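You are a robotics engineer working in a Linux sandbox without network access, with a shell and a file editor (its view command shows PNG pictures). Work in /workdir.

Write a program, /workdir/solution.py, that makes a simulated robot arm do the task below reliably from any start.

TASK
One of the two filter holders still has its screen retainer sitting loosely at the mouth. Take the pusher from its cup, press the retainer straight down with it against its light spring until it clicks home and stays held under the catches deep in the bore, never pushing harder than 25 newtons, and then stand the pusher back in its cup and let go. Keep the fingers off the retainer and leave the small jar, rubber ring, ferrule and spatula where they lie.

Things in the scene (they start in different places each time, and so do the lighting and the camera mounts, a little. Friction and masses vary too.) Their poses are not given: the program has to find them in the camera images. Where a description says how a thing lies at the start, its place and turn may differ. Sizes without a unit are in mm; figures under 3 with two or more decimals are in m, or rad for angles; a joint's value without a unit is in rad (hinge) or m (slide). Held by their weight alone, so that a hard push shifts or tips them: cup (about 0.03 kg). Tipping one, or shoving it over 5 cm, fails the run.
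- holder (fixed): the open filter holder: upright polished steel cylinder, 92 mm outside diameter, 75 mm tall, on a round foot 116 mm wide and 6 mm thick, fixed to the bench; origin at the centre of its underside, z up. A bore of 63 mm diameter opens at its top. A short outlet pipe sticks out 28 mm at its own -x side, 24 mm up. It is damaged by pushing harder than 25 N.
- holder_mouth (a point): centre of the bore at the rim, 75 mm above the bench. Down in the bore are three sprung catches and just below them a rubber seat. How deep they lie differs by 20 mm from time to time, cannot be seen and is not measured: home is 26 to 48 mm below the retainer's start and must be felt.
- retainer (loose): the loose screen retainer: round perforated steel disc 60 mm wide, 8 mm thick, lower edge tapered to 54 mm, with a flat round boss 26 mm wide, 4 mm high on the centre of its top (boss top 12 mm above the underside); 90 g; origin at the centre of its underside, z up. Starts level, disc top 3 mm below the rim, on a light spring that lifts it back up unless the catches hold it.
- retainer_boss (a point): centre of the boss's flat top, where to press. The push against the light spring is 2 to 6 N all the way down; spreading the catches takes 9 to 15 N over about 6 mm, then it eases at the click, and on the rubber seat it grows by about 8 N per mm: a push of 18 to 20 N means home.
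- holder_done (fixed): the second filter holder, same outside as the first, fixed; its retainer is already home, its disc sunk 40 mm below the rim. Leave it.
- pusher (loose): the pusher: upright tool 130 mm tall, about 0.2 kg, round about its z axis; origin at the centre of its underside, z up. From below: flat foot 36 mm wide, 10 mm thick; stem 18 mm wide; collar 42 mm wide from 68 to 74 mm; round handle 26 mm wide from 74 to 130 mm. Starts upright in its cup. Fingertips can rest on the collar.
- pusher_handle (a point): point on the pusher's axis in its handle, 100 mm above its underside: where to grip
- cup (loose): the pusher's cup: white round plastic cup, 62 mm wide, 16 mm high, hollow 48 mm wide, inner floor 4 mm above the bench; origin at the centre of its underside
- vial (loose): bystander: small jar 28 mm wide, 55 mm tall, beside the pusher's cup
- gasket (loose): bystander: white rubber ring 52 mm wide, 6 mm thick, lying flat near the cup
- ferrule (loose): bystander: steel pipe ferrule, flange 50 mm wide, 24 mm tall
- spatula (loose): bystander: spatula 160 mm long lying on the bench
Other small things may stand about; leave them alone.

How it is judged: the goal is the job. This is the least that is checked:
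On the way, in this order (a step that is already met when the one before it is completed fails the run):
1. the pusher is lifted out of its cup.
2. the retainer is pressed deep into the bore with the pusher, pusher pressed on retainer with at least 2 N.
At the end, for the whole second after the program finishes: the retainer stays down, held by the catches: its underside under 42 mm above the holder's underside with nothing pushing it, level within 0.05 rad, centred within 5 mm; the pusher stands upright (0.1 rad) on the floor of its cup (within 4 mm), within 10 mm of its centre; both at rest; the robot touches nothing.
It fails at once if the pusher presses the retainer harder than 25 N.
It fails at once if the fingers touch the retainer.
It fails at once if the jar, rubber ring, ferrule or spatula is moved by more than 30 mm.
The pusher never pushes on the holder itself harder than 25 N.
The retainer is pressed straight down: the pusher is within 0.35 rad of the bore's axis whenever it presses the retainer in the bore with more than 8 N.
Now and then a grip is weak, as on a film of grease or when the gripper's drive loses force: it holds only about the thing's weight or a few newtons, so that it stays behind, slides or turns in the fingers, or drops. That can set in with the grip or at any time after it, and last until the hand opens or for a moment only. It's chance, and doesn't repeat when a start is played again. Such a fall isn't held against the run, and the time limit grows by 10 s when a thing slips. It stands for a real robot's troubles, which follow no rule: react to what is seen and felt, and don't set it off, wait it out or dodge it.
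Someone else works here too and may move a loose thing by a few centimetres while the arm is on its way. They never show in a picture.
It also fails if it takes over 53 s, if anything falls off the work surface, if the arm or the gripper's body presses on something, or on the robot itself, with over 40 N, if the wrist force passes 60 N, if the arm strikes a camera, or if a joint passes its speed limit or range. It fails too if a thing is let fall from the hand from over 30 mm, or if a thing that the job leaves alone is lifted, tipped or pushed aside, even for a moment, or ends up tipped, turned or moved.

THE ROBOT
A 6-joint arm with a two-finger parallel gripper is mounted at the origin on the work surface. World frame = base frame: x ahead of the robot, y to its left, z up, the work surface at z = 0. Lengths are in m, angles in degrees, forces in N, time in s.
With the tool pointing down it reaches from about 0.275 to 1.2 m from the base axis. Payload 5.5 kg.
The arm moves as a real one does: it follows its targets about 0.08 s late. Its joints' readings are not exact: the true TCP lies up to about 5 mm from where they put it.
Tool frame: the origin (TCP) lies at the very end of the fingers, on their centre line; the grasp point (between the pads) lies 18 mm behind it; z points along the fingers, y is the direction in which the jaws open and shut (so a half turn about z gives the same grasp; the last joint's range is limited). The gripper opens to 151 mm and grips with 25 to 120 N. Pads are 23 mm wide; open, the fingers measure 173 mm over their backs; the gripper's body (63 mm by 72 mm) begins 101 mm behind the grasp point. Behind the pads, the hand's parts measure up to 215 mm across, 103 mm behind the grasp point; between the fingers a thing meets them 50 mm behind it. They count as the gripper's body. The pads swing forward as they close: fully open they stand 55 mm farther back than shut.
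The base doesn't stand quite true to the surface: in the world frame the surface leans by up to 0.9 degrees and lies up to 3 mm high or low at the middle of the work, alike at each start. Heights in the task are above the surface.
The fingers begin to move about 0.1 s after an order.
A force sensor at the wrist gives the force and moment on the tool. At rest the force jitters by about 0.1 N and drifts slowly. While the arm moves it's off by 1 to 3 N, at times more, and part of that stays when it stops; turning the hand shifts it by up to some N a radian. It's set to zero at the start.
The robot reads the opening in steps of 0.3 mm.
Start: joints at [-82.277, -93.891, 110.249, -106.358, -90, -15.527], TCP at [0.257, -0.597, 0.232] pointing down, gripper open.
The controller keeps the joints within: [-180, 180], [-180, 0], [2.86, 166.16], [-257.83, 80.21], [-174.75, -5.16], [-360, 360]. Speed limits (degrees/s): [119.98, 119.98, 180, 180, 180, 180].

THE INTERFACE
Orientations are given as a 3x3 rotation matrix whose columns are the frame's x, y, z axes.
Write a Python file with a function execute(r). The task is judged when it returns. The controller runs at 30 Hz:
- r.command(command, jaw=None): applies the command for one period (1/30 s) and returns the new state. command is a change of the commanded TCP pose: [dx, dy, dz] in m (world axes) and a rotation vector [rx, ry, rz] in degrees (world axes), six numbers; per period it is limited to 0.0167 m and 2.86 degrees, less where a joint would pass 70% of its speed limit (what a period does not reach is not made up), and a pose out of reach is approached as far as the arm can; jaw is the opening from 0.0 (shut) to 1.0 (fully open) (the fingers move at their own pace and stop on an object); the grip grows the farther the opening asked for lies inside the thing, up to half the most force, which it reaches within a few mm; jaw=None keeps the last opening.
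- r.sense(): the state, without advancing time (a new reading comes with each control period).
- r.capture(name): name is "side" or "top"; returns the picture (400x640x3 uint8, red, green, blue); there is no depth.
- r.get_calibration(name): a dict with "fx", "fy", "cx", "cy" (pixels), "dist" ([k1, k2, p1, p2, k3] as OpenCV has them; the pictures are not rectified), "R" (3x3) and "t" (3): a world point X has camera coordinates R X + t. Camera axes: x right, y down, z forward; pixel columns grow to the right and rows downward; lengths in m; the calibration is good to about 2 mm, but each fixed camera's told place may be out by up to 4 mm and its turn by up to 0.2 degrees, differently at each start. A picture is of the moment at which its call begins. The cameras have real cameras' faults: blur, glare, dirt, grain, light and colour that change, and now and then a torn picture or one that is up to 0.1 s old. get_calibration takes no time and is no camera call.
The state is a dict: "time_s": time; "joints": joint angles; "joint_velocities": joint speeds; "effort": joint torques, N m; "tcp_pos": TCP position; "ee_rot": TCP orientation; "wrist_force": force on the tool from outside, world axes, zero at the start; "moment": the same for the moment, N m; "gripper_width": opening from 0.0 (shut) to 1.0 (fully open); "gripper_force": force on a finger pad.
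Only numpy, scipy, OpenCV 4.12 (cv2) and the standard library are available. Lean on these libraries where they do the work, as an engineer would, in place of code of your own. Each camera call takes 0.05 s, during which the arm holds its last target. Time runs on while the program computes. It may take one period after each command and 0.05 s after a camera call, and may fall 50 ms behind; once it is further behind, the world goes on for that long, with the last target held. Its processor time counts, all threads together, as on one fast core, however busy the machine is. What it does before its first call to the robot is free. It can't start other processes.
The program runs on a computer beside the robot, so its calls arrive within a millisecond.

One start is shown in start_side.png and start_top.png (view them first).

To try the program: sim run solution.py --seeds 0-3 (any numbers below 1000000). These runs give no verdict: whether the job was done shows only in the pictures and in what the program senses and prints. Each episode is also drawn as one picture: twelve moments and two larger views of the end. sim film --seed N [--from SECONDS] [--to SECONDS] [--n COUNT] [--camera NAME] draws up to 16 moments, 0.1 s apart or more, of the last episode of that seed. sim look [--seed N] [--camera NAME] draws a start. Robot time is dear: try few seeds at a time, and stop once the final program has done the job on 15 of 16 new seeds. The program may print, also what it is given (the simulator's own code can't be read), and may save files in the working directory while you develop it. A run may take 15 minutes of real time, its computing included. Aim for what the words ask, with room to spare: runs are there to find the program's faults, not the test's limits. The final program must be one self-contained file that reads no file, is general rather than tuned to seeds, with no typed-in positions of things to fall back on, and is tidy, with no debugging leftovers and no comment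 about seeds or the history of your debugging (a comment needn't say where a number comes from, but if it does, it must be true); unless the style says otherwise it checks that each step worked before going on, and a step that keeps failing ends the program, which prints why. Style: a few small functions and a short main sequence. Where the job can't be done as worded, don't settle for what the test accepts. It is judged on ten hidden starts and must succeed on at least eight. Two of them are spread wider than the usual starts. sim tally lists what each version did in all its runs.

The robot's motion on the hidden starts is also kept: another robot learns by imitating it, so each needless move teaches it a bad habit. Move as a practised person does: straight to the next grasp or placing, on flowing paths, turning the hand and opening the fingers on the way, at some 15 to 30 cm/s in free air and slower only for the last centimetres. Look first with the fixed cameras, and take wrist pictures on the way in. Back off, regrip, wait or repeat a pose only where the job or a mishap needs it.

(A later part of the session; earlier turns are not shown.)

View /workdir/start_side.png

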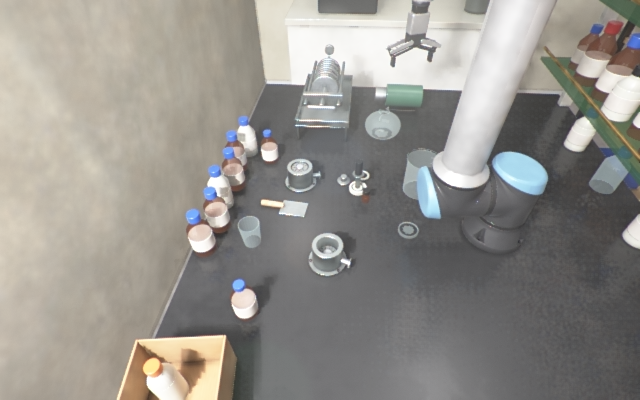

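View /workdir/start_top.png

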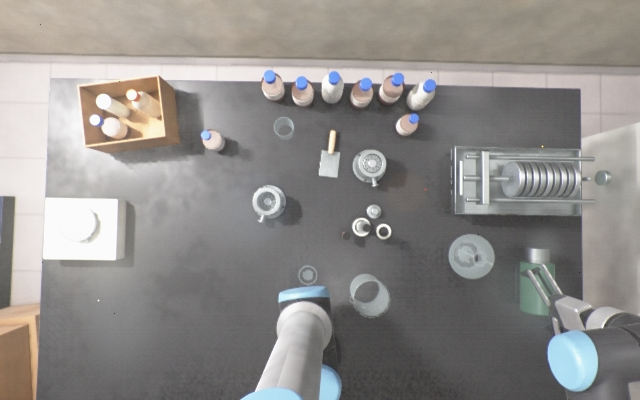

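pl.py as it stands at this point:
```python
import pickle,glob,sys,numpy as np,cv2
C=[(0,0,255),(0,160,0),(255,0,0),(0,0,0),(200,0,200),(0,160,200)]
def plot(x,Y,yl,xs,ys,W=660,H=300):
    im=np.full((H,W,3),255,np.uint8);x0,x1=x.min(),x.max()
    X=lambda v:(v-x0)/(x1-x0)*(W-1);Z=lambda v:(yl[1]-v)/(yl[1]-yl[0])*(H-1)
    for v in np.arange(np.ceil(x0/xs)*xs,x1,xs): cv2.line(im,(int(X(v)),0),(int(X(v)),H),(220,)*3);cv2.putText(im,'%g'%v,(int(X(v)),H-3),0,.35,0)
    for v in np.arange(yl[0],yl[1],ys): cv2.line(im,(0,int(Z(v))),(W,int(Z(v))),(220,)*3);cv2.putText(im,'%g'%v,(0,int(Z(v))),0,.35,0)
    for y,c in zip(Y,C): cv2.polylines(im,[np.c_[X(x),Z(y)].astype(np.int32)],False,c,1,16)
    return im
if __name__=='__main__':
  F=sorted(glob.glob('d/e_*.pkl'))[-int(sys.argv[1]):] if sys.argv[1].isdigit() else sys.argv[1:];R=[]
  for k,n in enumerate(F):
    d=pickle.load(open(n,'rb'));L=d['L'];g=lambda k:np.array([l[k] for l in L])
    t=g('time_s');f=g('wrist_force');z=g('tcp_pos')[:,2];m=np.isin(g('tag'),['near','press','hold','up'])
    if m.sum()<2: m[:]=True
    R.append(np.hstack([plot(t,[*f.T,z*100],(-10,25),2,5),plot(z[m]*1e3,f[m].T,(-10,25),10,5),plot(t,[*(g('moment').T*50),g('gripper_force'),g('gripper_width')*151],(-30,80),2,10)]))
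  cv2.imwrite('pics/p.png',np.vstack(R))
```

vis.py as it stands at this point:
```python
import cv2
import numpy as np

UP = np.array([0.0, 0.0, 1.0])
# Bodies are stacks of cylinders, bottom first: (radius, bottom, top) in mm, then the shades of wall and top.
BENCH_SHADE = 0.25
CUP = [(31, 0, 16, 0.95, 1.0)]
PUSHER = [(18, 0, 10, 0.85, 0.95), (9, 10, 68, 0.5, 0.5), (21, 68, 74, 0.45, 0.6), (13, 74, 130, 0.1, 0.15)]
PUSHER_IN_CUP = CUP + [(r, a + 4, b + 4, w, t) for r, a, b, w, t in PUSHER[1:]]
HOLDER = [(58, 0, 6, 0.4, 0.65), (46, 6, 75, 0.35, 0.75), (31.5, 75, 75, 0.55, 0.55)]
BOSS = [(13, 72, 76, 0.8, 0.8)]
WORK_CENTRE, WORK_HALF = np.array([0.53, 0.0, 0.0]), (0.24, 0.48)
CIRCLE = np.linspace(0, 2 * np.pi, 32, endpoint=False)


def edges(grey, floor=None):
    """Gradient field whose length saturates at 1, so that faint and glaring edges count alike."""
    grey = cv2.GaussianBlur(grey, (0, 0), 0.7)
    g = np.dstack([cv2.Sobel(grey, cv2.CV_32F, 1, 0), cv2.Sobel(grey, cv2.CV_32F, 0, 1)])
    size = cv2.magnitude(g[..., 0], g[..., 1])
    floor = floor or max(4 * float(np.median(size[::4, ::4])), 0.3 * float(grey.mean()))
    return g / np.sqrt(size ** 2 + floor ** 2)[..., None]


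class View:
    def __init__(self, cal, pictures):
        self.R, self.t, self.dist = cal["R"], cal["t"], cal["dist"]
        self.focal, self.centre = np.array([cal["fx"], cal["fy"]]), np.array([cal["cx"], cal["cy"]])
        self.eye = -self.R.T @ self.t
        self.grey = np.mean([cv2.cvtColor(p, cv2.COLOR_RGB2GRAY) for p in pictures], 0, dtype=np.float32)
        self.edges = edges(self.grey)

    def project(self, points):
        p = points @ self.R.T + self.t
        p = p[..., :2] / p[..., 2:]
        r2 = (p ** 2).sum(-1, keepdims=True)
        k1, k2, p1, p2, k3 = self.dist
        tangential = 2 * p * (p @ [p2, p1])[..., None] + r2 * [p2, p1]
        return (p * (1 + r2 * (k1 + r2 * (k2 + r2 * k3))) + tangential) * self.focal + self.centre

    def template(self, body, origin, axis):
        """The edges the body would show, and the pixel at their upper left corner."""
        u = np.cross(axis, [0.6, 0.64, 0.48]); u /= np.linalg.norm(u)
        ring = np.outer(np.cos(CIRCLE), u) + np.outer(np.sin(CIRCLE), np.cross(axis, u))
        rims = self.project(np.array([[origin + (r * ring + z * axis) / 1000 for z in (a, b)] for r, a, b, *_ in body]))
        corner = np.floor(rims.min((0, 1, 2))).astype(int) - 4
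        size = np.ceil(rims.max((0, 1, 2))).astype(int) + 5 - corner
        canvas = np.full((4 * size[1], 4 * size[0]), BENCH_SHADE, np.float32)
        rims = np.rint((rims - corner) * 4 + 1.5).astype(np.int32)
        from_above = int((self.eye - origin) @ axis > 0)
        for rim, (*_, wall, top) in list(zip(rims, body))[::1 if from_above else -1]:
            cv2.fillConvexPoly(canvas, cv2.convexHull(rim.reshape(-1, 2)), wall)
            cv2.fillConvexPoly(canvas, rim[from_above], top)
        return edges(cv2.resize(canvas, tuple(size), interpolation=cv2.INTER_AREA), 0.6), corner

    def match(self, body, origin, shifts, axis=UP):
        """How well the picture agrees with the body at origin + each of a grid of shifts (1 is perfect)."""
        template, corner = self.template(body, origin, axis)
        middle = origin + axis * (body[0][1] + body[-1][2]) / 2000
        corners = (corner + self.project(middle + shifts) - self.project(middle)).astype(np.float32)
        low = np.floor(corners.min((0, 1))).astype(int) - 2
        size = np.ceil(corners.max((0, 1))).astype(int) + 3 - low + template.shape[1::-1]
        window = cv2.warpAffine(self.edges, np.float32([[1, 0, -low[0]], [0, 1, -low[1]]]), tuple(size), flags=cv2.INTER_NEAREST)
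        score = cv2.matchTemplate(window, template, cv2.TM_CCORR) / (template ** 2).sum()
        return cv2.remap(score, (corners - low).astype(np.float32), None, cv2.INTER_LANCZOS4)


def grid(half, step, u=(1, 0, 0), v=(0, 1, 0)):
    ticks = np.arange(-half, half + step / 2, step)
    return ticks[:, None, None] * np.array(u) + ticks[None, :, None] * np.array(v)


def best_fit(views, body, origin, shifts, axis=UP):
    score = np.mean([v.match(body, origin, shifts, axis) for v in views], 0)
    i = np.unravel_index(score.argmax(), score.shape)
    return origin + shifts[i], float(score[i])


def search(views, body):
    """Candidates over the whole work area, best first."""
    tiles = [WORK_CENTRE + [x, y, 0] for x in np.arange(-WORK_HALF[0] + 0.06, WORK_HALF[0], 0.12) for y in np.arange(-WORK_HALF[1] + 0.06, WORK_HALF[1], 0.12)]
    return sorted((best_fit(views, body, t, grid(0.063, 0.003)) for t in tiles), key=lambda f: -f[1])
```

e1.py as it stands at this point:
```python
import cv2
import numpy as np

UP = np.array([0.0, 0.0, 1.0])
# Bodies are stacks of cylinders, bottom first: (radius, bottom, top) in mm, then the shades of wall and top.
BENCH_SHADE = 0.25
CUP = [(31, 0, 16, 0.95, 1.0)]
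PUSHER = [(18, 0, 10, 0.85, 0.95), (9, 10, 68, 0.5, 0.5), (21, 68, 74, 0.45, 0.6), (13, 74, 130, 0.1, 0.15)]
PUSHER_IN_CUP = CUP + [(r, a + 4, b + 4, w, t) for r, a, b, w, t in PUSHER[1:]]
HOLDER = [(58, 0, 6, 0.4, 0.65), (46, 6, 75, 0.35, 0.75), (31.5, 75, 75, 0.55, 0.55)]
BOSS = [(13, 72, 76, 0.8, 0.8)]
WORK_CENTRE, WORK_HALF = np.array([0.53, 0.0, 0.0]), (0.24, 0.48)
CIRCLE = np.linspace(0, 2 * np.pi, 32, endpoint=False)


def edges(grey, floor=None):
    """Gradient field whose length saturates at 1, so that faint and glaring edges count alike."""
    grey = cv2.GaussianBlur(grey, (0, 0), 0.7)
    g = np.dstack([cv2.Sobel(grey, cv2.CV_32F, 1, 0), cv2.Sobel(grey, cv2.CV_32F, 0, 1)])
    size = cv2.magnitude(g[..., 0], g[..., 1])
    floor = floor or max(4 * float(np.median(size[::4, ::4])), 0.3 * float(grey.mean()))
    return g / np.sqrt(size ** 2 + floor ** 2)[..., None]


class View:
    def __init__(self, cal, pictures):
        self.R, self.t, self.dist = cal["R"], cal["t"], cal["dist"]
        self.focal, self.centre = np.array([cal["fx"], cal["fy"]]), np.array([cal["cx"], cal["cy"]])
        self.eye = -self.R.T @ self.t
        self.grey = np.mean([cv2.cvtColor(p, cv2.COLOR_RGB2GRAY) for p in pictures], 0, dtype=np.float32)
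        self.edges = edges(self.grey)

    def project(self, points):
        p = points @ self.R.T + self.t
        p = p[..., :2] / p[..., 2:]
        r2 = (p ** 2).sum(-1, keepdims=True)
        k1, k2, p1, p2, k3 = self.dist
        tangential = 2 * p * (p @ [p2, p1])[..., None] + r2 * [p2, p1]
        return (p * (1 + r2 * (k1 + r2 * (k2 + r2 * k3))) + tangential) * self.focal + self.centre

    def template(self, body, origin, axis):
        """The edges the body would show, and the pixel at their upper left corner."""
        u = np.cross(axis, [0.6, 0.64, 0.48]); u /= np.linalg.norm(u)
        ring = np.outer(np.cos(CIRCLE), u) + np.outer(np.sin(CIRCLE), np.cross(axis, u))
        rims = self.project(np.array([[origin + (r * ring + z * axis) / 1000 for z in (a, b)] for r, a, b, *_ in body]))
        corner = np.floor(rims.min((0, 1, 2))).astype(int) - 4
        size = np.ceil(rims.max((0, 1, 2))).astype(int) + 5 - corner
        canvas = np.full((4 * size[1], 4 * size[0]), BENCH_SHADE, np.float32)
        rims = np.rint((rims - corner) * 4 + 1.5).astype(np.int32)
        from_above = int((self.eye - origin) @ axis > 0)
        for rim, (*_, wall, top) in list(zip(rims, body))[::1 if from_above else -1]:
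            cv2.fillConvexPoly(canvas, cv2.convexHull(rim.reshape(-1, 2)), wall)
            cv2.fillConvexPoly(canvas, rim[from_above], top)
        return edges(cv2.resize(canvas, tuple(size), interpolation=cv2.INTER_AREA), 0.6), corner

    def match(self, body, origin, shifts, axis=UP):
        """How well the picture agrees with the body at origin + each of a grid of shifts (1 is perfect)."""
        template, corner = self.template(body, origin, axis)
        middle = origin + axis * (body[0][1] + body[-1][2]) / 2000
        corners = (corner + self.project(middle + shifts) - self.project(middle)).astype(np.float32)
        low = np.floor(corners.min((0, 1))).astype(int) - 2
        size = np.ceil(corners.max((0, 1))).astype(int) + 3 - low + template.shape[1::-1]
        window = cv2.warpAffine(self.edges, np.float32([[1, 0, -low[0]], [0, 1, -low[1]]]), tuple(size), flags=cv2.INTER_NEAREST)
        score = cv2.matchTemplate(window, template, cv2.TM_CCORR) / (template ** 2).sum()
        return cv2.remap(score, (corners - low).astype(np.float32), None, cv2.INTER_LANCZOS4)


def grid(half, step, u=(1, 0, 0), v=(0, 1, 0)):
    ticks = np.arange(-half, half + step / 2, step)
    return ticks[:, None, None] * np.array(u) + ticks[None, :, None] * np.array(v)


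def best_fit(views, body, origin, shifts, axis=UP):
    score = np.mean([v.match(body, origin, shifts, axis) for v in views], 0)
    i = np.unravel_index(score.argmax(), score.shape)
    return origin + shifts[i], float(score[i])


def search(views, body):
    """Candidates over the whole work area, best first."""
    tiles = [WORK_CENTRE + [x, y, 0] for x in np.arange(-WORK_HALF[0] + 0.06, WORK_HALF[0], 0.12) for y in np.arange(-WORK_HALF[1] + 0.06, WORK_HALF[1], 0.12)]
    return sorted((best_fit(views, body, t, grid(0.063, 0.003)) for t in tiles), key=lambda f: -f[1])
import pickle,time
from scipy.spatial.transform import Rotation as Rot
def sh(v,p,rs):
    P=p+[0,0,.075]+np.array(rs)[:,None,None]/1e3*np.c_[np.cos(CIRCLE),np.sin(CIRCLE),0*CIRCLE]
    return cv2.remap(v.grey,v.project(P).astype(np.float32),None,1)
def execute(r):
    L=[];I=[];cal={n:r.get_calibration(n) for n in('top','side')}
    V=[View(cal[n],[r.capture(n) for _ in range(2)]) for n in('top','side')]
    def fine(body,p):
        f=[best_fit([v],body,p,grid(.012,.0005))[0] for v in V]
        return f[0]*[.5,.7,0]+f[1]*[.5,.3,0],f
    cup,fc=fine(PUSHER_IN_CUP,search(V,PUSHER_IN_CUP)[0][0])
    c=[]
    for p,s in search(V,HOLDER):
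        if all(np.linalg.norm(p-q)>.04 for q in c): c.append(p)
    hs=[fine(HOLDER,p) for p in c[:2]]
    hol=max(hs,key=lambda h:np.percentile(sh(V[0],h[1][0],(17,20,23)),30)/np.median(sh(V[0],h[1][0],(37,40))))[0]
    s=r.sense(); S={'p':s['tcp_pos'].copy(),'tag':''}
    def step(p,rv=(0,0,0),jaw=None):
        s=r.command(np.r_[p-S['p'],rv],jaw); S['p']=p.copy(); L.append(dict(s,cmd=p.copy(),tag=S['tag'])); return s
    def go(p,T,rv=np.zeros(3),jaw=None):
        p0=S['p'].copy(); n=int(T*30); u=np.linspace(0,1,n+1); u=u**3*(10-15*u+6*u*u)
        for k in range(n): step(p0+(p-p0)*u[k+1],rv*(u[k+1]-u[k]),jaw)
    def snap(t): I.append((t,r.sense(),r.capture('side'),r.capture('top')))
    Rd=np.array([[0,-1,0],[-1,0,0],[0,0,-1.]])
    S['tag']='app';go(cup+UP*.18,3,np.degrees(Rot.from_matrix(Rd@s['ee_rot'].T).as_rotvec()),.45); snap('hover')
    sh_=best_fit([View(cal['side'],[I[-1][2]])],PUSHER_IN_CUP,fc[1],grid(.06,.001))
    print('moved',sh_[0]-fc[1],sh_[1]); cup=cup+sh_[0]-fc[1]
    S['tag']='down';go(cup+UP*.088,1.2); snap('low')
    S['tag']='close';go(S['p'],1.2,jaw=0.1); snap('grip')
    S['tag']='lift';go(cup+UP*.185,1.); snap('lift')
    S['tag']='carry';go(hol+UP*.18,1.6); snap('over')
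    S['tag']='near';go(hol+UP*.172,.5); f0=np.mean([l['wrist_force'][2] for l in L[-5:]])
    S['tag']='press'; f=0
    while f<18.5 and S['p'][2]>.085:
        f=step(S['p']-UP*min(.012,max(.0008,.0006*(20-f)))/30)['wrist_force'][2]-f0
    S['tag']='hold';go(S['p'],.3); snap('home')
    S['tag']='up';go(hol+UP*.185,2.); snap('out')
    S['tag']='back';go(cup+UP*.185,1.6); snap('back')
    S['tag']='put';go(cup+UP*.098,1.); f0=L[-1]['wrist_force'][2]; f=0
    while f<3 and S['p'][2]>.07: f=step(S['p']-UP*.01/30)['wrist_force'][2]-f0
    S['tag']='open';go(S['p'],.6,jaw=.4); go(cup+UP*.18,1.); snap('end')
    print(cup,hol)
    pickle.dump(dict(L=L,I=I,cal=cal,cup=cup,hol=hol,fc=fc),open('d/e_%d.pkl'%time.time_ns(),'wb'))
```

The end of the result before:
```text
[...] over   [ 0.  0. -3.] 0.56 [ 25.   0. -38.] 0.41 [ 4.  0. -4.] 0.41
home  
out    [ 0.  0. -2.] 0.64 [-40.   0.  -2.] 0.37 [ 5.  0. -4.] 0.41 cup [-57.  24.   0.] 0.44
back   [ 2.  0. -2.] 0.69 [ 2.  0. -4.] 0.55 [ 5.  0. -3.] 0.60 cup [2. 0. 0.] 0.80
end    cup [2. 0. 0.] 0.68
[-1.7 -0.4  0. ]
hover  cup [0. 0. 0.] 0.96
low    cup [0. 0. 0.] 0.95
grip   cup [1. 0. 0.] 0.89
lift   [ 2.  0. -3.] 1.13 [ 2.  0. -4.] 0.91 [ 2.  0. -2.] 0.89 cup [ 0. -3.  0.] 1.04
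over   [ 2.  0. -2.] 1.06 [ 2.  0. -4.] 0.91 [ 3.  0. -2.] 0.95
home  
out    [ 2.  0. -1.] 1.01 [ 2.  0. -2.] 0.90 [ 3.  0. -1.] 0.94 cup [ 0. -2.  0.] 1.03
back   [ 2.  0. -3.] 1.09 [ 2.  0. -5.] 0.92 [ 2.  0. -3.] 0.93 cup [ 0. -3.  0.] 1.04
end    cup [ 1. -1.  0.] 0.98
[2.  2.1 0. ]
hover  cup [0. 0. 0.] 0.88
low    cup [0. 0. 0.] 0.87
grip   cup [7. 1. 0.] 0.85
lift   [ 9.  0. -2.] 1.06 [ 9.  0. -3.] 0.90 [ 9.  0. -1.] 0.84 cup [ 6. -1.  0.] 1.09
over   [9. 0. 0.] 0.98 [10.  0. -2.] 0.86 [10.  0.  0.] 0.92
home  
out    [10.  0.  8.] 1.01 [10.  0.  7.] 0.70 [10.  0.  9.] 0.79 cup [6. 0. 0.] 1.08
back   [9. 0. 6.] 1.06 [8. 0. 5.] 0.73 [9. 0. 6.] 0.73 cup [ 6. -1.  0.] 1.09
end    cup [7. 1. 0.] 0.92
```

```bash
cd /workdir; cat > solution.py <<'E'
"""Press the loose screen retainer home with the pusher, then stand the pusher back in its cup."""
import cv2
import numpy as np
from scipy.signal.windows import tukey
from scipy.spatial.transform import Rotation

RATE = 30
X, Y, UP = np.eye(3)
HAND_DOWN = np.column_stack([-Y, -X, -UP])  # jaws along x: the side camera sees between them

# Bodies are stacks of cylinders, bottom first: radius, bottom and top in mm, shade of wall and top.
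BENCH_SHADE = 0.25
CUP = [(31, 0, 16, 0.95, 1.0)]
PUSHER = [(18, 0, 10, 0.85, 0.95), (9, 10, 68, 0.5, 0.5), (21, 68, 74, 0.45, 0.6), (13, 74, 130, 0.1, 0.15)]
FOOT = PUSHER[:2]
PUSHER_IN_CUP = CUP + [(r, a + 4, b + 4, wall, top) for r, a, b, wall, top in PUSHER[1:]]
HOLDER = [(58, 0, 6, 0.4, 0.65), (46, 6, 75, 0.35, 0.75), (31.5, 75, 75, 0.55, 0.55)]
CIRCLE = np.array([[np.cos(a), np.sin(a), 0] for a in np.linspace(0, 2 * np.pi, 32, endpoint=False)])
WORK_TILES = [np.array([x, y, 0]) for x in np.arange(0.35, 0.72, 0.12) for y in np.arange(-0.48, 0.49, 0.12)]
SEEN = 0.5  # least edge agreement that counts as a sighting

CUP_FLOOR, CUP_RIM, HOLDER_RIM, BOSS_TOP = 0.004, 0.016, 0.075, 0.076
GRIP_HEIGHT = 0.082  # fingertips above the pusher's underside, with the pads round its handle
CARRY_HEIGHT = 0.115  # of the pusher's underside
TRAVEL_HEIGHT = 0.23  # of the empty hand
JAW_OPEN, JAW_GRIP, JAW_EMPTY = 0.42, 0.08, 0.125
FAST, NEAR = 0.28, 0.12
HOME_FORCE = 18.3


class Mishap(Exception):
    """A step went wrong in a way that another try may mend."""


class GiveUp(Exception):
    """The job cannot go on."""


# ---------------------------------------------------------------- seeing

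def edges(grey, floor=None):
    """Gradient field whose length saturates at 1, so that faint and glaring edges count alike."""
    grey = cv2.GaussianBlur(grey, (0, 0), 0.7)
    gx, gy = cv2.Sobel(grey, cv2.CV_32F, 1, 0), cv2.Sobel(grey, cv2.CV_32F, 0, 1)
    size = cv2.magnitude(gx, gy)
    floor = floor or max(4 * float(np.median(size[::4, ::4])), 0.3 * float(grey.mean()))
    return np.dstack([gx, gy]) / np.sqrt(size ** 2 + floor ** 2)[..., None]


class Camera:
    """A fixed camera and its latest picture."""

    def __init__(self, r, name):
        cal = r.get_calibration(name)
        self.r, self.name, self.R, self.dist = r, name, cal["R"], cal["dist"]
        self.eye = -cal["R"].T @ cal["t"]
        self.focal, self.centre = np.array([cal["fx"], cal["fy"]]), np.array([cal["cx"], cal["cy"]])

    def look(self, count=1):
        pictures = [cv2.cvtColor(self.r.capture(self.name), cv2.COLOR_RGB2GRAY) for _ in range(count)]
        self.grey = np.mean(pictures, 0, dtype=np.float32)
        self.edges = edges(self.grey)
        return self

    def project(self, points):
        p = (points - self.eye) @ self.R.T
        p = p[..., :2] / p[..., 2:]
        r2 = (p ** 2).sum(-1, keepdims=True)
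        k1, k2, p1, p2, k3 = self.dist
        tangential = 2 * p * (p @ [p2, p1])[..., None] + r2 * [p2, p1]
        return (p * (1 + r2 * (k1 + r2 * (k2 + r2 * k3))) + tangential) * self.focal + self.centre

    def shades(self, centre, radii):
        """The picture's brightness on level circles round a point."""
        pixels = self.project(centre + np.multiply.outer(radii, CIRCLE))
        return cv2.remap(self.grey, pixels.astype(np.float32), None, cv2.INTER_LINEAR)

    def template(self, body, origin, axis):
        """The edges that the body would show, and the pixel at their upper left corner."""
        ring = Rotation.align_vectors(axis, UP)[0].apply(CIRCLE)
        rims = self.project(origin + np.array([[r * ring + z * axis for z in (a, b)] for r, a, b, *_ in body]) / 1000)
        corner = np.floor(rims.min((0, 1, 2))).astype(int) - 4
        size = np.ceil(rims.max((0, 1, 2))).astype(int) + 5 - corner
        canvas = np.full(4 * size[::-1], BENCH_SHADE, np.float32)
        rims = np.rint((rims - corner) * 4 + 1.5).astype(np.int32)
        from_top = int((self.eye - origin) @ axis > 0)
        for rim, (*_, wall, top) in list(zip(rims, body))[::1 if from_top else -1]:
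            cv2.fillConvexPoly(canvas, cv2.convexHull(rim.reshape(-1, 2)), wall)
            cv2.fillConvexPoly(canvas, rim[from_top], top)
        return edges(cv2.resize(canvas, tuple(size), interpolation=cv2.INTER_AREA), 0.6), corner

    def agreement(self, body, origin, shifts, axis):
        """How well the picture's edges agree with the body's at origin + each shift: about 1 when it is there."""
        template, corner = self.template(body, origin, axis)
        middle = origin + axis * (body[0][1] + body[-1][2]) / 2000
        corners = corner + self.project(middle + shifts) - self.project(middle)
        low = np.floor(corners.min((0, 1))).astype(int) - 4
        size = np.ceil(corners.max((0, 1))).astype(int) + 5 - low + template.shape[1::-1]
        window = cv2.warpAffine(self.edges, np.column_stack([np.eye(2), -low]), tuple(size), flags=cv2.INTER_NEAREST)
        score = cv2.matchTemplate(window, template, cv2.TM_CCORR) / (template ** 2).sum()
        return cv2.remap(score, (corners - low).astype(np.float32), None, cv2.INTER_LANCZOS4)


def fit(cameras, body, near, reach, step=0.001, axis=UP, plane=(X, Y)):
    """The body's best place in a plane, within reach of a guess, and its agreement there."""
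    u, v = (np.outer(np.arange(-w, w + step / 2, step), d) for w, d in zip(np.broadcast_to(reach, 2), plane))
    shifts = u[:, None] + v
    score = np.mean([c.agreement(body, near, shifts, axis) for c in cameras], 0)
    best = np.unravel_index(score.argmax(), score.shape)
    return near + shifts[best], float(score[best])


def search(cameras, body, count):
    """The best distinct places of an upright body anywhere in the work area; fewer if it is not seen."""
    places = []
    for place, score in sorted((fit(cameras, body, t, 0.063, 0.003) for t in WORK_TILES), key=lambda f: -f[1]):
        if score > 0.8 * SEEN and all(np.linalg.norm(place - p) > 0.06 for p in places):
            places.append(place)
    return places[:count]


def raised(top, side, holder):
    """Brightness of the mouth against the rim: a retainer at the mouth is lit, a sunk one lies in shade."""
    mouth = holder + HOLDER_RIM * UP
    disc = np.percentile(top.shades(mouth, [0.017, 0.020, 0.023]), 30) / np.median(top.shades(mouth, [0.037, 0.04]))
    mouth = fit([side], HOLDER, holder, 0.012)[0] + HOLDER_RIM * UP
    boss = np.median(side.shades(mouth, [0.003, 0.006, 0.009])) / np.median(side.shades(mouth, [0.037, 0.04]))
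    return disc + boss / 2


def survey(top, side):
    """Find the cup and the open holder, and shift both cameras' told places so that they agree on the cup."""
    for _ in range(3):
        cameras = [top.look(2), side.look(2)]
        cups, holders = search(cameras, PUSHER_IN_CUP, 1), search(cameras, HOLDER, 2)
        if cups and len(holders) == 2:
            break
    else:
        raise GiveUp("the pusher in its cup and the two holders were not found")
    by_top, by_side = (fit([c], PUSHER_IN_CUP, cups[0], 0.014, 0.0005)[0] for c in cameras)
    cup = by_top + (by_side - by_top) * [0.5, 0.3, 0]  # the slanting view is less sure of y
    top.eye += cup - by_top
    side.eye += cup - by_side
    holders = [fit([top], HOLDER, h, 0.014, 0.0005)[0] for h in holders]
    return cup, max(holders, key=lambda h: raised(top, side, h))


def follow(side, body, place):
    """Where the latest picture shows a body last seen at place; unchanged unless the evidence is clear."""
    same, same_score = fit([side], body, place, 0.008)
    moved, moved_score = fit([side], body, place, 0.07, 0.002)
    if moved_score > max(SEEN, same_score + 0.1):
        return fit([side], body, moved, 0.004)[0]
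    return same if same_score > SEEN else place


# ---------------------------------------------------------------- moving

class Arm:
    """Plays a sum of smooth strokes: one added before the last has ended rounds the corner between them."""

    def __init__(self, r):
        self.r, self.state = r, r.sense()
        self.goal, self.goal_rot = self.state["tcp_pos"].copy(), self.state["ee_rot"].copy()
        self.plan = np.zeros((0, 6))
        self.jaw = JAW_OPEN
        self.forces = []
        self.hang = None  # from the TCP to the underside of the pusher while it is held

    def step(self, change):
        self.state = self.r.command(change, self.jaw)
        self.forces.append(self.state["wrist_force"][2])
        if self.hang is not None and self.state["gripper_width"] < JAW_EMPTY:
            self.hang = None
            raise Mishap("the pusher slipped out of the fingers")

    def stroke(self, shift, speed=FAST, rot=None):
        rot = self.goal_rot if rot is None else rot
        turn = Rotation.from_matrix(rot @ self.goal_rot.T).as_rotvec(degrees=True)
        cruise = max(np.linalg.norm(shift) / speed, np.linalg.norm(turn) / 60, 0.1)
        ramp = min(0.45, 2 * cruise)
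        pace = tukey(int(RATE * (cruise + ramp)) + 3, 2 * ramp / (cruise + ramp))[1:-1]
        self.plan = np.pad(self.plan, ((0, max(0, len(pace) - len(self.plan))), (0, 0)))
        self.plan[:len(pace)] += np.outer(pace / pace.sum(), np.r_[shift, turn])
        self.goal, self.goal_rot = self.goal + shift, rot

    def run(self, left=0.0):
        """Play the strokes until only so many seconds of them are left."""
        while len(self.plan) > left * RATE:
            change, self.plan = self.plan[0], self.plan[1:]
            self.step(change)

    def over(self, place, speed=FAST, rot=None):
        self.stroke((place - self.goal) * [1, 1, 0], speed, rot)

    def to_height(self, z, speed=FAST):
        self.stroke((z - self.goal[2]) * UP, speed)

    def sink(self, speed):
        """One period straight down, on top of what is left of the strokes."""
        change, self.plan = self.plan[:1].sum(0), self.plan[1:]
        self.goal = self.goal - speed / RATE * UP
        self.step(change - np.r_[speed / RATE * UP, 0, 0, 0])

    def fingers(self, jaw, seconds):
        self.jaw = jaw
        for _ in range(int(seconds * RATE)):
            self.sink(0)

    def foot(self):
        return self.state["tcp_pos"] + self.hang


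# ---------------------------------------------------------------- the job

def check_hang(arm, side):
    """Measure where the held pusher's foot really is, across the view and in height."""
    foot, score = fit([side], FOOT, arm.foot() - 0.012 * UP, (0.014, 0.028), plane=(X, UP))
    if score > SEEN:
        arm.hang = foot - arm.state["tcp_pos"]


def take_from_cup(arm, side, cup):
    """Grip the pusher's handle, following the cup if it is moved meanwhile. Returns the cup's place."""
    arm.over(cup, rot=HAND_DOWN)
    arm.run(0.55)
    for _ in range(3):
        arm.to_height(0.16, 0.18)
        arm.run(0.25)
        cup = follow(side.look(), PUSHER_IN_CUP, cup)
        arm.over(cup, NEAR)
        if np.linalg.norm(arm.plan[:, :2].sum(0)) > 0.006:
            arm.run(0.2)
        arm.to_height(CUP_FLOOR + GRIP_HEIGHT, NEAR)
        arm.run()
        expected, cup = cup, follow(side.look(), PUSHER_IN_CUP, cup)
        if np.linalg.norm(cup - expected) < 0.006:
            grip(arm, -GRIP_HEIGHT * UP)
            return cup
    raise GiveUp("the cup does not stay in one place")


def grip(arm, hang):
    arm.fingers(JAW_GRIP, 0.55)
    if arm.state["gripper_width"] < JAW_EMPTY:
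        raise Mishap("the fingers closed on nothing")
    arm.hang = hang


def carry(arm, side, place, height):
    """Lift the pusher, swing it over the place and start lowering its foot to the height."""
    arm.to_height(CARRY_HEIGHT - arm.hang[2], 0.2)
    arm.run(0.35)
    arm.over(place - arm.hang)
    arm.run(0.35)
    arm.to_height(height - arm.hang[2], NEAR)
    arm.run(0.1)
    check_hang(arm, side.look())


def press_home(arm, side, holder):
    """Press through the catches onto the seat, and feel on the way out that the spring does not follow."""
    carry(arm, side, holder, BOSS_TOP + 0.03)
    arm.over(holder - arm.hang, NEAR)
    arm.to_height(BOSS_TOP + 0.008 - arm.hang[2], 0.06)
    tare = np.median(arm.forces[-6:])
    arm.run(0.2)
    for _ in range(2):
        push, limit = 0.0, 0.025
        while push < HOME_FORCE and arm.foot()[2] > BOSS_TOP - 0.07:
            if push > 5.5:  # the catches: the stiff seat is close
                limit = 0.011
            arm.sink(min(limit, 0.0006 * (20 - push)) if limit < 0.025 else limit)
            push = arm.forces[-1] - tare
        home = push >= HOME_FORCE and arm.foot()[2] < BOSS_TOP - 0.018
        start = len(arm.forces)
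        arm.to_height(CARRY_HEIGHT - arm.hang[2], 0.2)
        break
E
echo
```

```bash
cd /workdir; python3 - <<'E'
s=open('solution.py').read()
s=s[:s.index('def follow(')]
s=s.replace('''JAW_OPEN, JAW_GRIP''','''LOOK_HEIGHT = 0.07  # of the pusher's underside, where it hides nothing of the cup
JAW_OPEN, JAW_GRIP''').replace('''GRIP_HEIGHT = 0.082  # fingertips above the pusher's underside, with the pads round its handle
''','''HANDLE = 0.1
''')
s=s.replace('''    top.eye += cup - by_top
    side.eye += cup - by_side
''','''    for camera, seen_at in ((top, by_top), (side, by_side)):
        camera.eye += cup - seen_at
        camera.first_edges = camera.edges
''')
s+='''def follow(side, body, place, axis=UP):
    """Where the latest picture shows a body last seen at place; unchanged unless the evidence is clear."""
    same, same_score = fit([side], body, place, 0.008, axis=axis)
    moved, moved_score = fit([side], body, place, 0.07, 0.002, axis)
    if moved_score > max(SEEN, same_score + 0.1):
        return fit([side], body, moved, 0.004, axis=axis)[0]
    return same if same_score > SEEN else place


def stands_in_cup(side, cup):
    place, score = fit([side], PUSHER_IN_CUP, cup, 0.012)
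    return score > SEEN and fit([side], PUSHER[1:], place + CUP_FLOOR * UP, 0.007)[1] > 0.7 * SEEN


def fit_resting(cameras, middle, heading, slope, reach, step):
    """Fit the pusher resting on the bench with its axis so turned: agreement, underside's place, axis, heading."""
    axis = Rotation.from_euler("yz", [-slope, heading], degrees=True).apply(X)
    height = max(r * np.hypot(*axis[:2]) - z * axis[2] for r, a, b, *_ in PUSHER for z in (a, b)) / 1000
    guess = (middle - 0.065 * axis) * [1, 1, 0] + height * UP
    origin, score = fit(cameras, PUSHER, guess, reach, step, axis)
    return score, origin, axis, heading


def find_fallen(cameras, near):
    """Find the pusher, standing or lying, among the edges that were not there at first. Returns place and axis."""
    for camera in cameras:
        camera.look(2).edges -= 0.7 * camera.first_edges
    tiles = [near + [x, y, 0] for x in (-0.18, 0, 0.18) for y in (-0.18, 0, 0.18)]
    turns = [(0, 90)] + [(heading, 3) for heading in range(0, 360, 15)]
    fits = [fit_resting(cameras, tile, *turn, 0.092, 0.004) for tile in tiles for turn in turns]
    score, origin, axis, heading = max(fits, key=lambda f: f[0])
    if axis[2] < 0.9:
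        turns = [(heading + h, slope) for h in range(-9, 10, 3) for slope in (-12, -5, 3, 10, 18)]
        fits = [fit_resting(cameras, origin + 0.065 * axis, *turn, 0.01, 0.001) for turn in turns]
        score, origin, axis, _ = max(fits, key=lambda f: f[0])
    if score < 0.7 * SEEN:
        raise GiveUp("the fallen pusher is nowhere to be seen")
    return origin, axis


# ---------------------------------------------------------------- moving

class Arm:
    """Plays a sum of smooth strokes: one added before the last has ended rounds the corner between them."""

    def __init__(self, r):
        self.r, self.state = r, r.sense()
        self.start = self.state["tcp_pos"].copy()
        self.goal, self.goal_rot = self.start, self.state["ee_rot"]
        self.plan = np.zeros((0, 6))
        self.jaw = JAW_OPEN
        self.forces = []  # upward force on the hand, period by period
        self.holding = False
        self.hang = np.zeros(3)  # from the TCP to the underside of the pusher, held upright
        self.upright_rot = HAND_DOWN  # the hand's orientation that holds it so

    def step(self, sink=0.0):
        """One period of the planned strokes, with a downward speed on top."""
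        change, self.plan = self.plan[:1].sum(0), self.plan[1:]
        change[2] -= sink / RATE
        self.goal = self.goal - sink / RATE * UP
        self.state = self.r.command(change, self.jaw)
        self.forces.append(self.state["wrist_force"][2])
        if self.holding and self.state["gripper_width"] < JAW_EMPTY:
            self.holding = False
            raise Mishap("the pusher is not in the fingers")

    def stroke(self, shift, speed, rot=None):
        rot = self.goal_rot if rot is None else rot
        turn = Rotation.from_matrix(rot @ self.goal_rot.T).as_rotvec(degrees=True)
        cruise = max(np.linalg.norm(shift) / speed, np.linalg.norm(turn) / 65, 0.1)
        ramp = min(0.45, 2 * cruise)
        pace = tukey(int(RATE * (cruise + ramp)) + 3, 2 * ramp / (cruise + ramp))[1:-1]
        self.plan = np.pad(self.plan, ((0, max(0, len(pace) - len(self.plan))), (0, 0)))
        self.plan[:len(pace)] += np.outer(pace / pace.sum(), np.r_[shift, turn])
        self.goal, self.goal_rot = self.goal + shift, rot

    def over(self, place, speed, rot=None):
        self.stroke((place - self.goal) * [1, 1, 0], speed, rot)

    def line_up(self, place):
        """A last sideways correction: a small one is made on the way down, a large one first."""
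        large = np.linalg.norm((place - self.goal)[:2]) > 0.012
        self.over(place, NEAR)
        if large:
            self.run(0.2)

    def to_height(self, z, speed):
        self.stroke((z - self.goal[2]) * UP, speed)

    def run(self, left=0.0):
        """Play the strokes until only so many seconds of them are left."""
        while len(self.plan) > left * RATE:
            self.step()

    def fingers(self, jaw, seconds):
        self.jaw = jaw
        for _ in range(int(seconds * RATE)):
            self.step()

    def foot(self):
        return self.state["tcp_pos"] + self.hang


# ---------------------------------------------------------------- the job

def plan_grip(arm, axis):
    """The hand's orientation and the TCP's offset from the pusher's underside; sets how it will hang.

    The hand leans halfway to a lying pusher, and so leans as much, away from the side camera, once that stands."""
    back = (axis + UP) / np.linalg.norm(axis + UP)
    lying = axis[2] < 0.9
    jaws = np.cross(axis, UP) / np.hypot(*axis[:2]) if lying else X
    jaws = jaws if jaws @ arm.goal_rot[:, 1] > 0 else -jaws
    rot = np.column_stack([np.cross(back, jaws), jaws, -back])
    offset = HANDLE * axis - (0.013 if lying else 0.018) * back
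    stand = Rotation.align_vectors([UP, -Y], [axis, UP], [np.inf, 1])[0].as_matrix() if lying else np.eye(3)
    arm.upright_rot, arm.hang = stand @ rot, -stand @ offset
    return rot, offset


def pick_up(arm, side, origin, axis, body):
    """Grip the handle, following the body (if one can be seen) should it be moved meanwhile. Returns the shift."""
    rot, offset = plan_grip(arm, axis)
    base = CUP_FLOOR * UP if body is PUSHER_IN_CUP else 0
    locate = lambda last: follow(side.look(), body, last - base, axis) + base if body else last
    place, hover = origin, origin[2] + offset[2] + 0.075
    arm.jaw = JAW_OPEN
    arm.over(place + offset, FAST, rot)
    arm.run(0.55)
    for _ in range(3):
        arm.to_height(hover, 0.18)
        arm.run(0.25)
        place = locate(place)
        arm.line_up(place + offset)
        arm.to_height(place[2] + offset[2], NEAR)
        arm.run()
        expected, place = place, locate(place)
        if np.linalg.norm(place - expected) < 0.008:
            arm.fingers(JAW_GRIP, 0.5)
            arm.holding = True
            arm.to_height(CARRY_HEIGHT - arm.hang[2], 0.2)
            return expected - origin
    raise GiveUp("the pusher does not stay in one place")


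def bring(arm, side, place, height):
    """Swing the rising pusher over the place, lower its foot to the height and see how it really hangs."""
    arm.run(0.35)
    arm.over(place - arm.hang, FAST, arm.upright_rot)
    arm.run(0.4)
    arm.to_height(height - arm.hang[2], NEAR)
    arm.run(0.1)
    foot, score = fit([side.look()], FOOT, arm.foot() - 0.012 * UP, (0.014, 0.028), plane=(X, UP))
    if score > SEEN:
        arm.hang = foot - arm.state["tcp_pos"]


def press(arm, side, holder):
    """Press through the catches onto the seat and rise again. True if the retainer stayed down."""
    bring(arm, side, holder, BOSS_TOP + 0.03)
    tare = np.median(arm.forces[-8:])
    arm.line_up(holder - arm.hang)
    arm.to_height(BOSS_TOP + 0.009 - arm.hang[2], 0.07)
    arm.run(0.2)
    push, at_catches = 0.0, False
    while push < HOME_FORCE and arm.foot()[2] > BOSS_TOP - 0.07:
        at_catches |= push > 5.5
        arm.step(min(0.011, 0.0006 * (20 - push)) if at_catches else 0.025)
        push = arm.forces[-1] - tare
    bottom = arm.foot()[2]
    arm.to_height(CARRY_HEIGHT - arm.hang[2], 0.2)
    following = []
    while arm.foot()[2] < bottom + 0.022:
        arm.step()
        if arm.foot()[2] > bottom + 0.004:
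            following.append(arm.forces[-1] - tare)
    return push >= HOME_FORCE and bottom < BOSS_TOP - 0.018 and np.median(following) < 1.7


def lower_into(arm, cup):
    """Lower the pusher until it touches. True if that is the cup's floor and not its rim."""
    tare = np.median(arm.forces[-8:])
    arm.line_up(cup - arm.hang)
    arm.to_height(CUP_RIM + 0.01 - arm.hang[2], NEAR)
    arm.run(0.15)
    while arm.forces[-1] - tare < 3 and arm.foot()[2] > -0.015:
        arm.step(np.interp(arm.foot()[2], [CUP_FLOOR + 0.003, CUP_RIM], [0.009, 0.025]))
    return arm.foot()[2] < CUP_RIM - 0.005


def put_back(arm, side, cup):
    """Stand the pusher in the cup, let go and rise clear of it."""
    for aside in (0, 0.007, -0.007):  # depth along the side camera's view is the least sure
        bring(arm, side, cup, LOOK_HEIGHT)
        cup[:] = follow(side, CUP, cup)
        if lower_into(arm, cup + aside * Y):
            break
        arm.to_height(LOOK_HEIGHT - arm.hang[2], NEAR)
    else:
        raise GiveUp("the pusher keeps landing on the cup's rim")
    arm.holding = False
    arm.fingers(JAW_OPEN, 0.4)
    arm.to_height(arm.goal[2] + 0.08, 0.2)
    arm.run()
    if not any(stands_in_cup(side.look(), cup) for _ in range(2)):
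        raise Mishap("the pusher does not stand in its cup")


def find_again(arm, top, side, cup, holder, pressed):
    """After a mishap: the pusher's place and axis, and the body by which to follow it."""
    lost_at, arm.jaw = arm.foot(), JAW_OPEN
    if np.linalg.norm((lost_at - holder)[:2]) < 0.01 and arm.seat is not None:
        arm.run()
        return arm.seat, UP, None
    arm.to_height(TRAVEL_HEIGHT, 0.2)
    arm.run()
    cup[:] = follow(side.look(), CUP, cup)
    if stands_in_cup(side, cup):
        return cup + CUP_FLOOR * UP, UP, PUSHER_IN_CUP
    arm.over(arm.start, FAST, HAND_DOWN)
    arm.run()
    return *find_fallen([top, side], lost_at), PUSHER


def execute(r):
    arm, top, side = Arm(r), Camera(r, "top"), Camera(r, "side")
    try:
        cup, holder = survey(top, side)
        pusher, pressed = (cup + CUP_FLOOR * UP, UP, PUSHER_IN_CUP), False
        for _ in range(4):
            try:
                if not (pressed and pusher[2] is PUSHER_IN_CUP):
                    shift = pick_up(arm, side, *pusher)
                    if pusher[2] is PUSHER_IN_CUP:
                        cup += shift
                    pressed = pressed or press(arm, side, holder) or press(arm, side, holder)
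                    put_back(arm, side, cup)
                if not pressed:
                    raise GiveUp("the retainer does not stay down")
                return print("Done: the retainer is home and the pusher stands in its cup.")
            except Mishap as mishap:
                print("Mishap:", mishap)
                pusher = find_again(arm, top, side, cup, holder, pressed)
        raise GiveUp("too many mishaps")
    except GiveUp as reason:
        print("Stopped:", reason)
'''
s=s.replace('''    bottom = arm.foot()[2]
''','''    bottom = arm.foot()[2]
    arm.seat = arm.foot() + 0.002 * UP
''').replace('''        self.holding = False
        self.hang =''','''        self.holding = False
        self.seat = None
        self.hang =''')
open('solution.py','w').write(s)
E
cat > wrap.txt <<'E'

import pickle,time
_ex=execute; _TAG=['']
def _w(name,show=True):
    f=globals()[name]
    def g(*a,**k):
        old=_TAG[0]; _TAG[0]=name
        try: o=f(*a,**k)
        finally: _TAG[0]=old
        extra=('hang',np.round(a[0].hang*1e3,1),'foot',np.round(a[0].foot()*1e3,1)) if isinstance(a[0],Arm) else ()
        print('%.1f'%_R.r.sense()['time_s'],name,o,*extra); return o
    globals()[name]=g
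for _n in 'survey pick_up bring press lower_into find_again find_fallen stands_in_cup'.split(): _w(_n)
class _Rec:
    def __init__(s,r): s.r=r;s.L=[];s.I=[]
    def __getattr__(s,n): return getattr(s.r,n)
    def command(s,c,jaw=None):
        if '_hook' in globals(): jaw=_hook(s,jaw)
        o=s.r.command(c,jaw); s.L.append(dict(o,tag=_TAG[0])); return o
    def capture(s,n):
        im=s.r.capture(n); s.I.append((_TAG[0],n,s.r.sense(),im)); return im
def execute(r):
    global _R; _R=_Rec(r); np.set_printoptions(precision=4,suppress=True)
    try: _ex(_R)
    finally:
        _R.capture('side');_R.capture('top')
        pickle.dump(dict(L=_R.L,I=_R.I,cal={n:r.get_calibration(n) for n in('top','side')}),open('d/e_%d.pkl'%time.time_ns(),'wb'))
E
cat solution.py wrap.txt > dbg.py; sim run dbg.py --seeds 4-11; python3 pl.py 8
```

```text
seed 4: ran (23.03 s, 1.18 s of it while the program computed)
  peaks (forces smoothed over 0.04 s; joint_speed as a share of its limit): {'wrist_N': 16.14, 'joint_speed': 0.24}
  printed:
    0.5 survey (array([ 0.686 , -0.0484,  0.    ]), array([ 0.5155, -0.1625,  0.    ]))
    5.2 pick_up [0. 0. 0.] hang [  0.   0. -82.] foot [686.3 -48.5   4.3]
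    7.1 bring None hang [  2.   0. -84.] foot [ 522.8 -158.7  105.7]
    11.5 press True hang [  2.   0. -84.] foot [ 515.1 -162.2   61.2]
    13.2 bring None hang [  1.   0. -84.] foot [684.6 -48.3  72.5]
    15.3 lower_into True hang [  1.   0. -84.] foot [685.8 -48.4   2.3]
    16.6 stands_in_cup False
    16.7 stands_in_cup False
    Mishap: the pusher does not stand in its cup
    17.5 stands_in_cup False
    Stopped: the fallen pusher is nowhere to be seen
seed 5: ran (22.24 s, 1.16 s of it while the program computed)
  peaks (forces smoothed over 0.04 s; joint_speed as a share of its limit): {'wrist_N': 16.41, 'joint_speed': 0.28}
  printed:
    0.5 survey (array([ 0.518 , -0.0749,  0.    ]), array([ 0.425 , -0.2315,  0.    ]))
    4.8 pick_up [0. 0. 0.] hang [  0.   0. -82.] foot [518.3 -75.1   4.3]
    6.6 bring None hang [  2.   0. -83.] foot [ 430.1 -226.   106.7]
    11.4 press True hang [  2.   0. -83.] foot [ 424.7 -231.2   55.2]
    13.0 bring None hang [  5.   0. -82.] foot [520.6 -74.8  73.6]
    15.0 lower_into True hang [  5.   0. -82.] foot [520.9 -74.9   4.2]
    16.3 stands_in_cup False
    16.4 stands_in_cup False
    Mishap: the pusher does not stand in its cup
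    17.2 stands_in_cup False
    Stopped: the fallen pusher is nowhere to be seen
seed 6: ran (17.53 s, 0.25 s of it while the program computed)
  peaks (forces smoothed over 0.04 s; joint_speed as a share of its limit): {'wrist_N': 17.28, 'joint_speed': 0.31}
  printed:
    0.5 survey (array([0.4958, 0.0436, 0.    ]), array([ 0.545, -0.219,  0.   ]))
    5.2 pick_up [0. 0. 0.] hang [  0.   0. -82.] foot [496.   43.5   4.3]
    7.2 bring None hang [  0.   0. -81.] foot [ 543.6 -212.5  108.6]
    11.0 press True hang [  0.   0. -81.] foot [ 544.6 -218.7   68.8]
    12.9 bring None hang [  0.   0. -82.] foot [495.3  43.7  71.6]
    14.8 lower_into True hang [  0.   0. -82.] foot [495.5  45.7   4.4]
    16.1 stands_in_cup True
    Done: the retainer is home and the pusher stands in its cup.
seed 7: ran (22.78 s, 1.17 s of it while the program computed)
  peaks (forces smoothed over 0.04 s; joint_speed as a share of its limit): {'wrist_N': 17.32, 'joint_speed': 0.26}
  printed:
    0.5 survey (array([ 0.6515, -0.1045,  0.    ]), array([ 0.4015, -0.295 ,  0.    ]))
    5.0 pick_up [0. 0. 0.] hang [  0.   0. -82.] foot [ 651.8 -104.6    4.3]
    7.2 bring None hang [  2.   0. -80.] foot [ 408.7 -290.9  109.7]
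    11.6 press True hang [  2.   0. -80.] foot [ 401.3 -294.7   62.7]
    13.7 bring None hang [  2.   0. -79.] foot [ 651.1 -104.3   73.5]
    15.3 lower_into True hang [  2.   0. -79.] foot [ 654.3 -102.4    7.2]
    16.6 stands_in_cup False
    16.7 stands_in_cup False
    Mishap: the pusher does not stand in its cup
    17.5 stands_in_cup False
    Stopped: the fallen pusher is nowhere to be seen
seed 8: ran (17.44 s, 0.29 s of it while the program computed)
  peaks (forces smoothed over 0.04 s; joint_speed as a share of its limit): {'wrist_N': 16.67, 'joint_speed': 0.27}
  printed:
    0.5 survey (array([ 0.56  , -0.0131,  0.    ]), array([ 0.504, -0.181,  0.   ]))
    5.1 pick_up [0. 0. 0.] hang [  0.   0. -82.] foot [560.3 -13.2   4.3]
    6.9 bring None hang [  1.   0. -83.] foot [ 506.9 -174.8  106.7]
    11.1 press True hang [  1.   0. -83.] foot [ 503.7 -180.7   62.9]
    12.7 bring None hang [  1.   0. -83.] foot [559.6 -13.   72.6]
    14.7 lower_into True hang [  1.   0. -83.] foot [560.9 -13.1   3.3]
    16.0 stands_in_cup True
    Done: the retainer is home and the pusher stands in its cup.
seed 9: ran (18.32 s, 0.28 s of it while the program computed)
  peaks (forces smoothed over 0.04 s; joint_speed as a share of its limit): {'wrist_N': 16.64, 'joint_speed': 0.31}
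  printed:
    0.5 survey (array([0.4835, 0.051 , 0.    ]), array([0.5685, 0.3075, 0.    ]))
    5.2 pick_up [0. 0. 0.] hang [  0.   0. -82.] foot [483.8  50.9   4.3]
    7.3 bring None hang [ -1.   0. -75.] foot [565.2 301.1 114.6]
    11.7 press True hang [ -1.   0. -75.] foot [568.  307.4  62.7]
    13.6 bring None hang [  4.   0. -83.] foot [488.1  51.   64.6]
    15.6 lower_into True hang [  4.   0. -83.] foot [484.3  50.    3.2]
    16.9 stands_in_cup True
    Done: the retainer is home and the pusher stands in its cup.
seed 10: ran (22.8 s, 1.22 s of it while the program computed)
  peaks (forces smoothed over 0.04 s; joint_speed as a share of its limit): {'wrist_N': 16.36, 'joint_speed': 0.26}
  printed:
    0.5 survey (array([ 0.5765, -0.0466,  0.    ]), array([ 0.5245, -0.262 ,  0.    ]))
    5.0 pick_up [0. 0. 0.] hang [  0.   0. -82.] foot [576.8 -46.7   4.3]
    6.9 bring None hang [  6.   0. -89.] foot [ 531.9 -255.6  100.6]
    11.4 press True hang [  6.   0. -89.] foot [ 524.1 -261.7   56.2]
    13.2 bring None hang [  3.   0. -86.] foot [573.1 -46.4  75.5]
    15.3 lower_into True hang [  3.   0. -86.] foot [578.3 -45.5   2.6]
    16.7 stands_in_cup False
    16.7 stands_in_cup False
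    Mishap: the pusher does not stand in its cup
    17.5 stands_in_cup False
    Stopped: the fallen pusher is nowhere to be seen
seed 11: ran (17.65 s, 0.27 s of it while the program computed)
  peaks (forces smoothed over 0.04 s; joint_speed as a share of its limit): {'wrist_N': 16.34, 'joint_speed': 0.27}
  printed:
    0.5 survey (array([ 0.529 , -0.0437,  0.    ]), array([0.561 , 0.2275, 0.    ]))
    4.9 pick_up [0. 0. 0.] hang [  0.   0. -82.] foot [529.3 -43.9   4.3]
    7.0 bring None hang [  0.   0. -81.] foot [560.  220.7 108.6]
    11.1 press True hang [  0.   0. -81.] foot [560.6 227.5  68.1]
    13.0 bring None hang [  2.   0. -82.] foot [530.6 -43.6  71.6]
    14.9 lower_into True hang [  2.   0. -82.] foot [528.8 -42.7   4.4]
    16.2 stands_in_cup True
    Done: the retainer is home and the pusher stands in its cup.
seed 4 drawn, picture: /workdir/pics/film_36_4.png
seed 5 drawn, picture: /workdir/pics/film_36_5.png
seed 6 drawn, picture: /workdir/pics/film_36_6.png
seed 7 drawn, picture: /workdir/pics/film_36_7.png
seed 8 drawn, picture: /workdir/pics/film_36_8.png
seed 9 drawn, picture: /workdir/pics/film_36_9.png
seed 10 drawn, picture: /workdir/pics/film_36_10.png
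seed 11 drawn, picture: /workdir/pics/film_36_11.png
8 run
```

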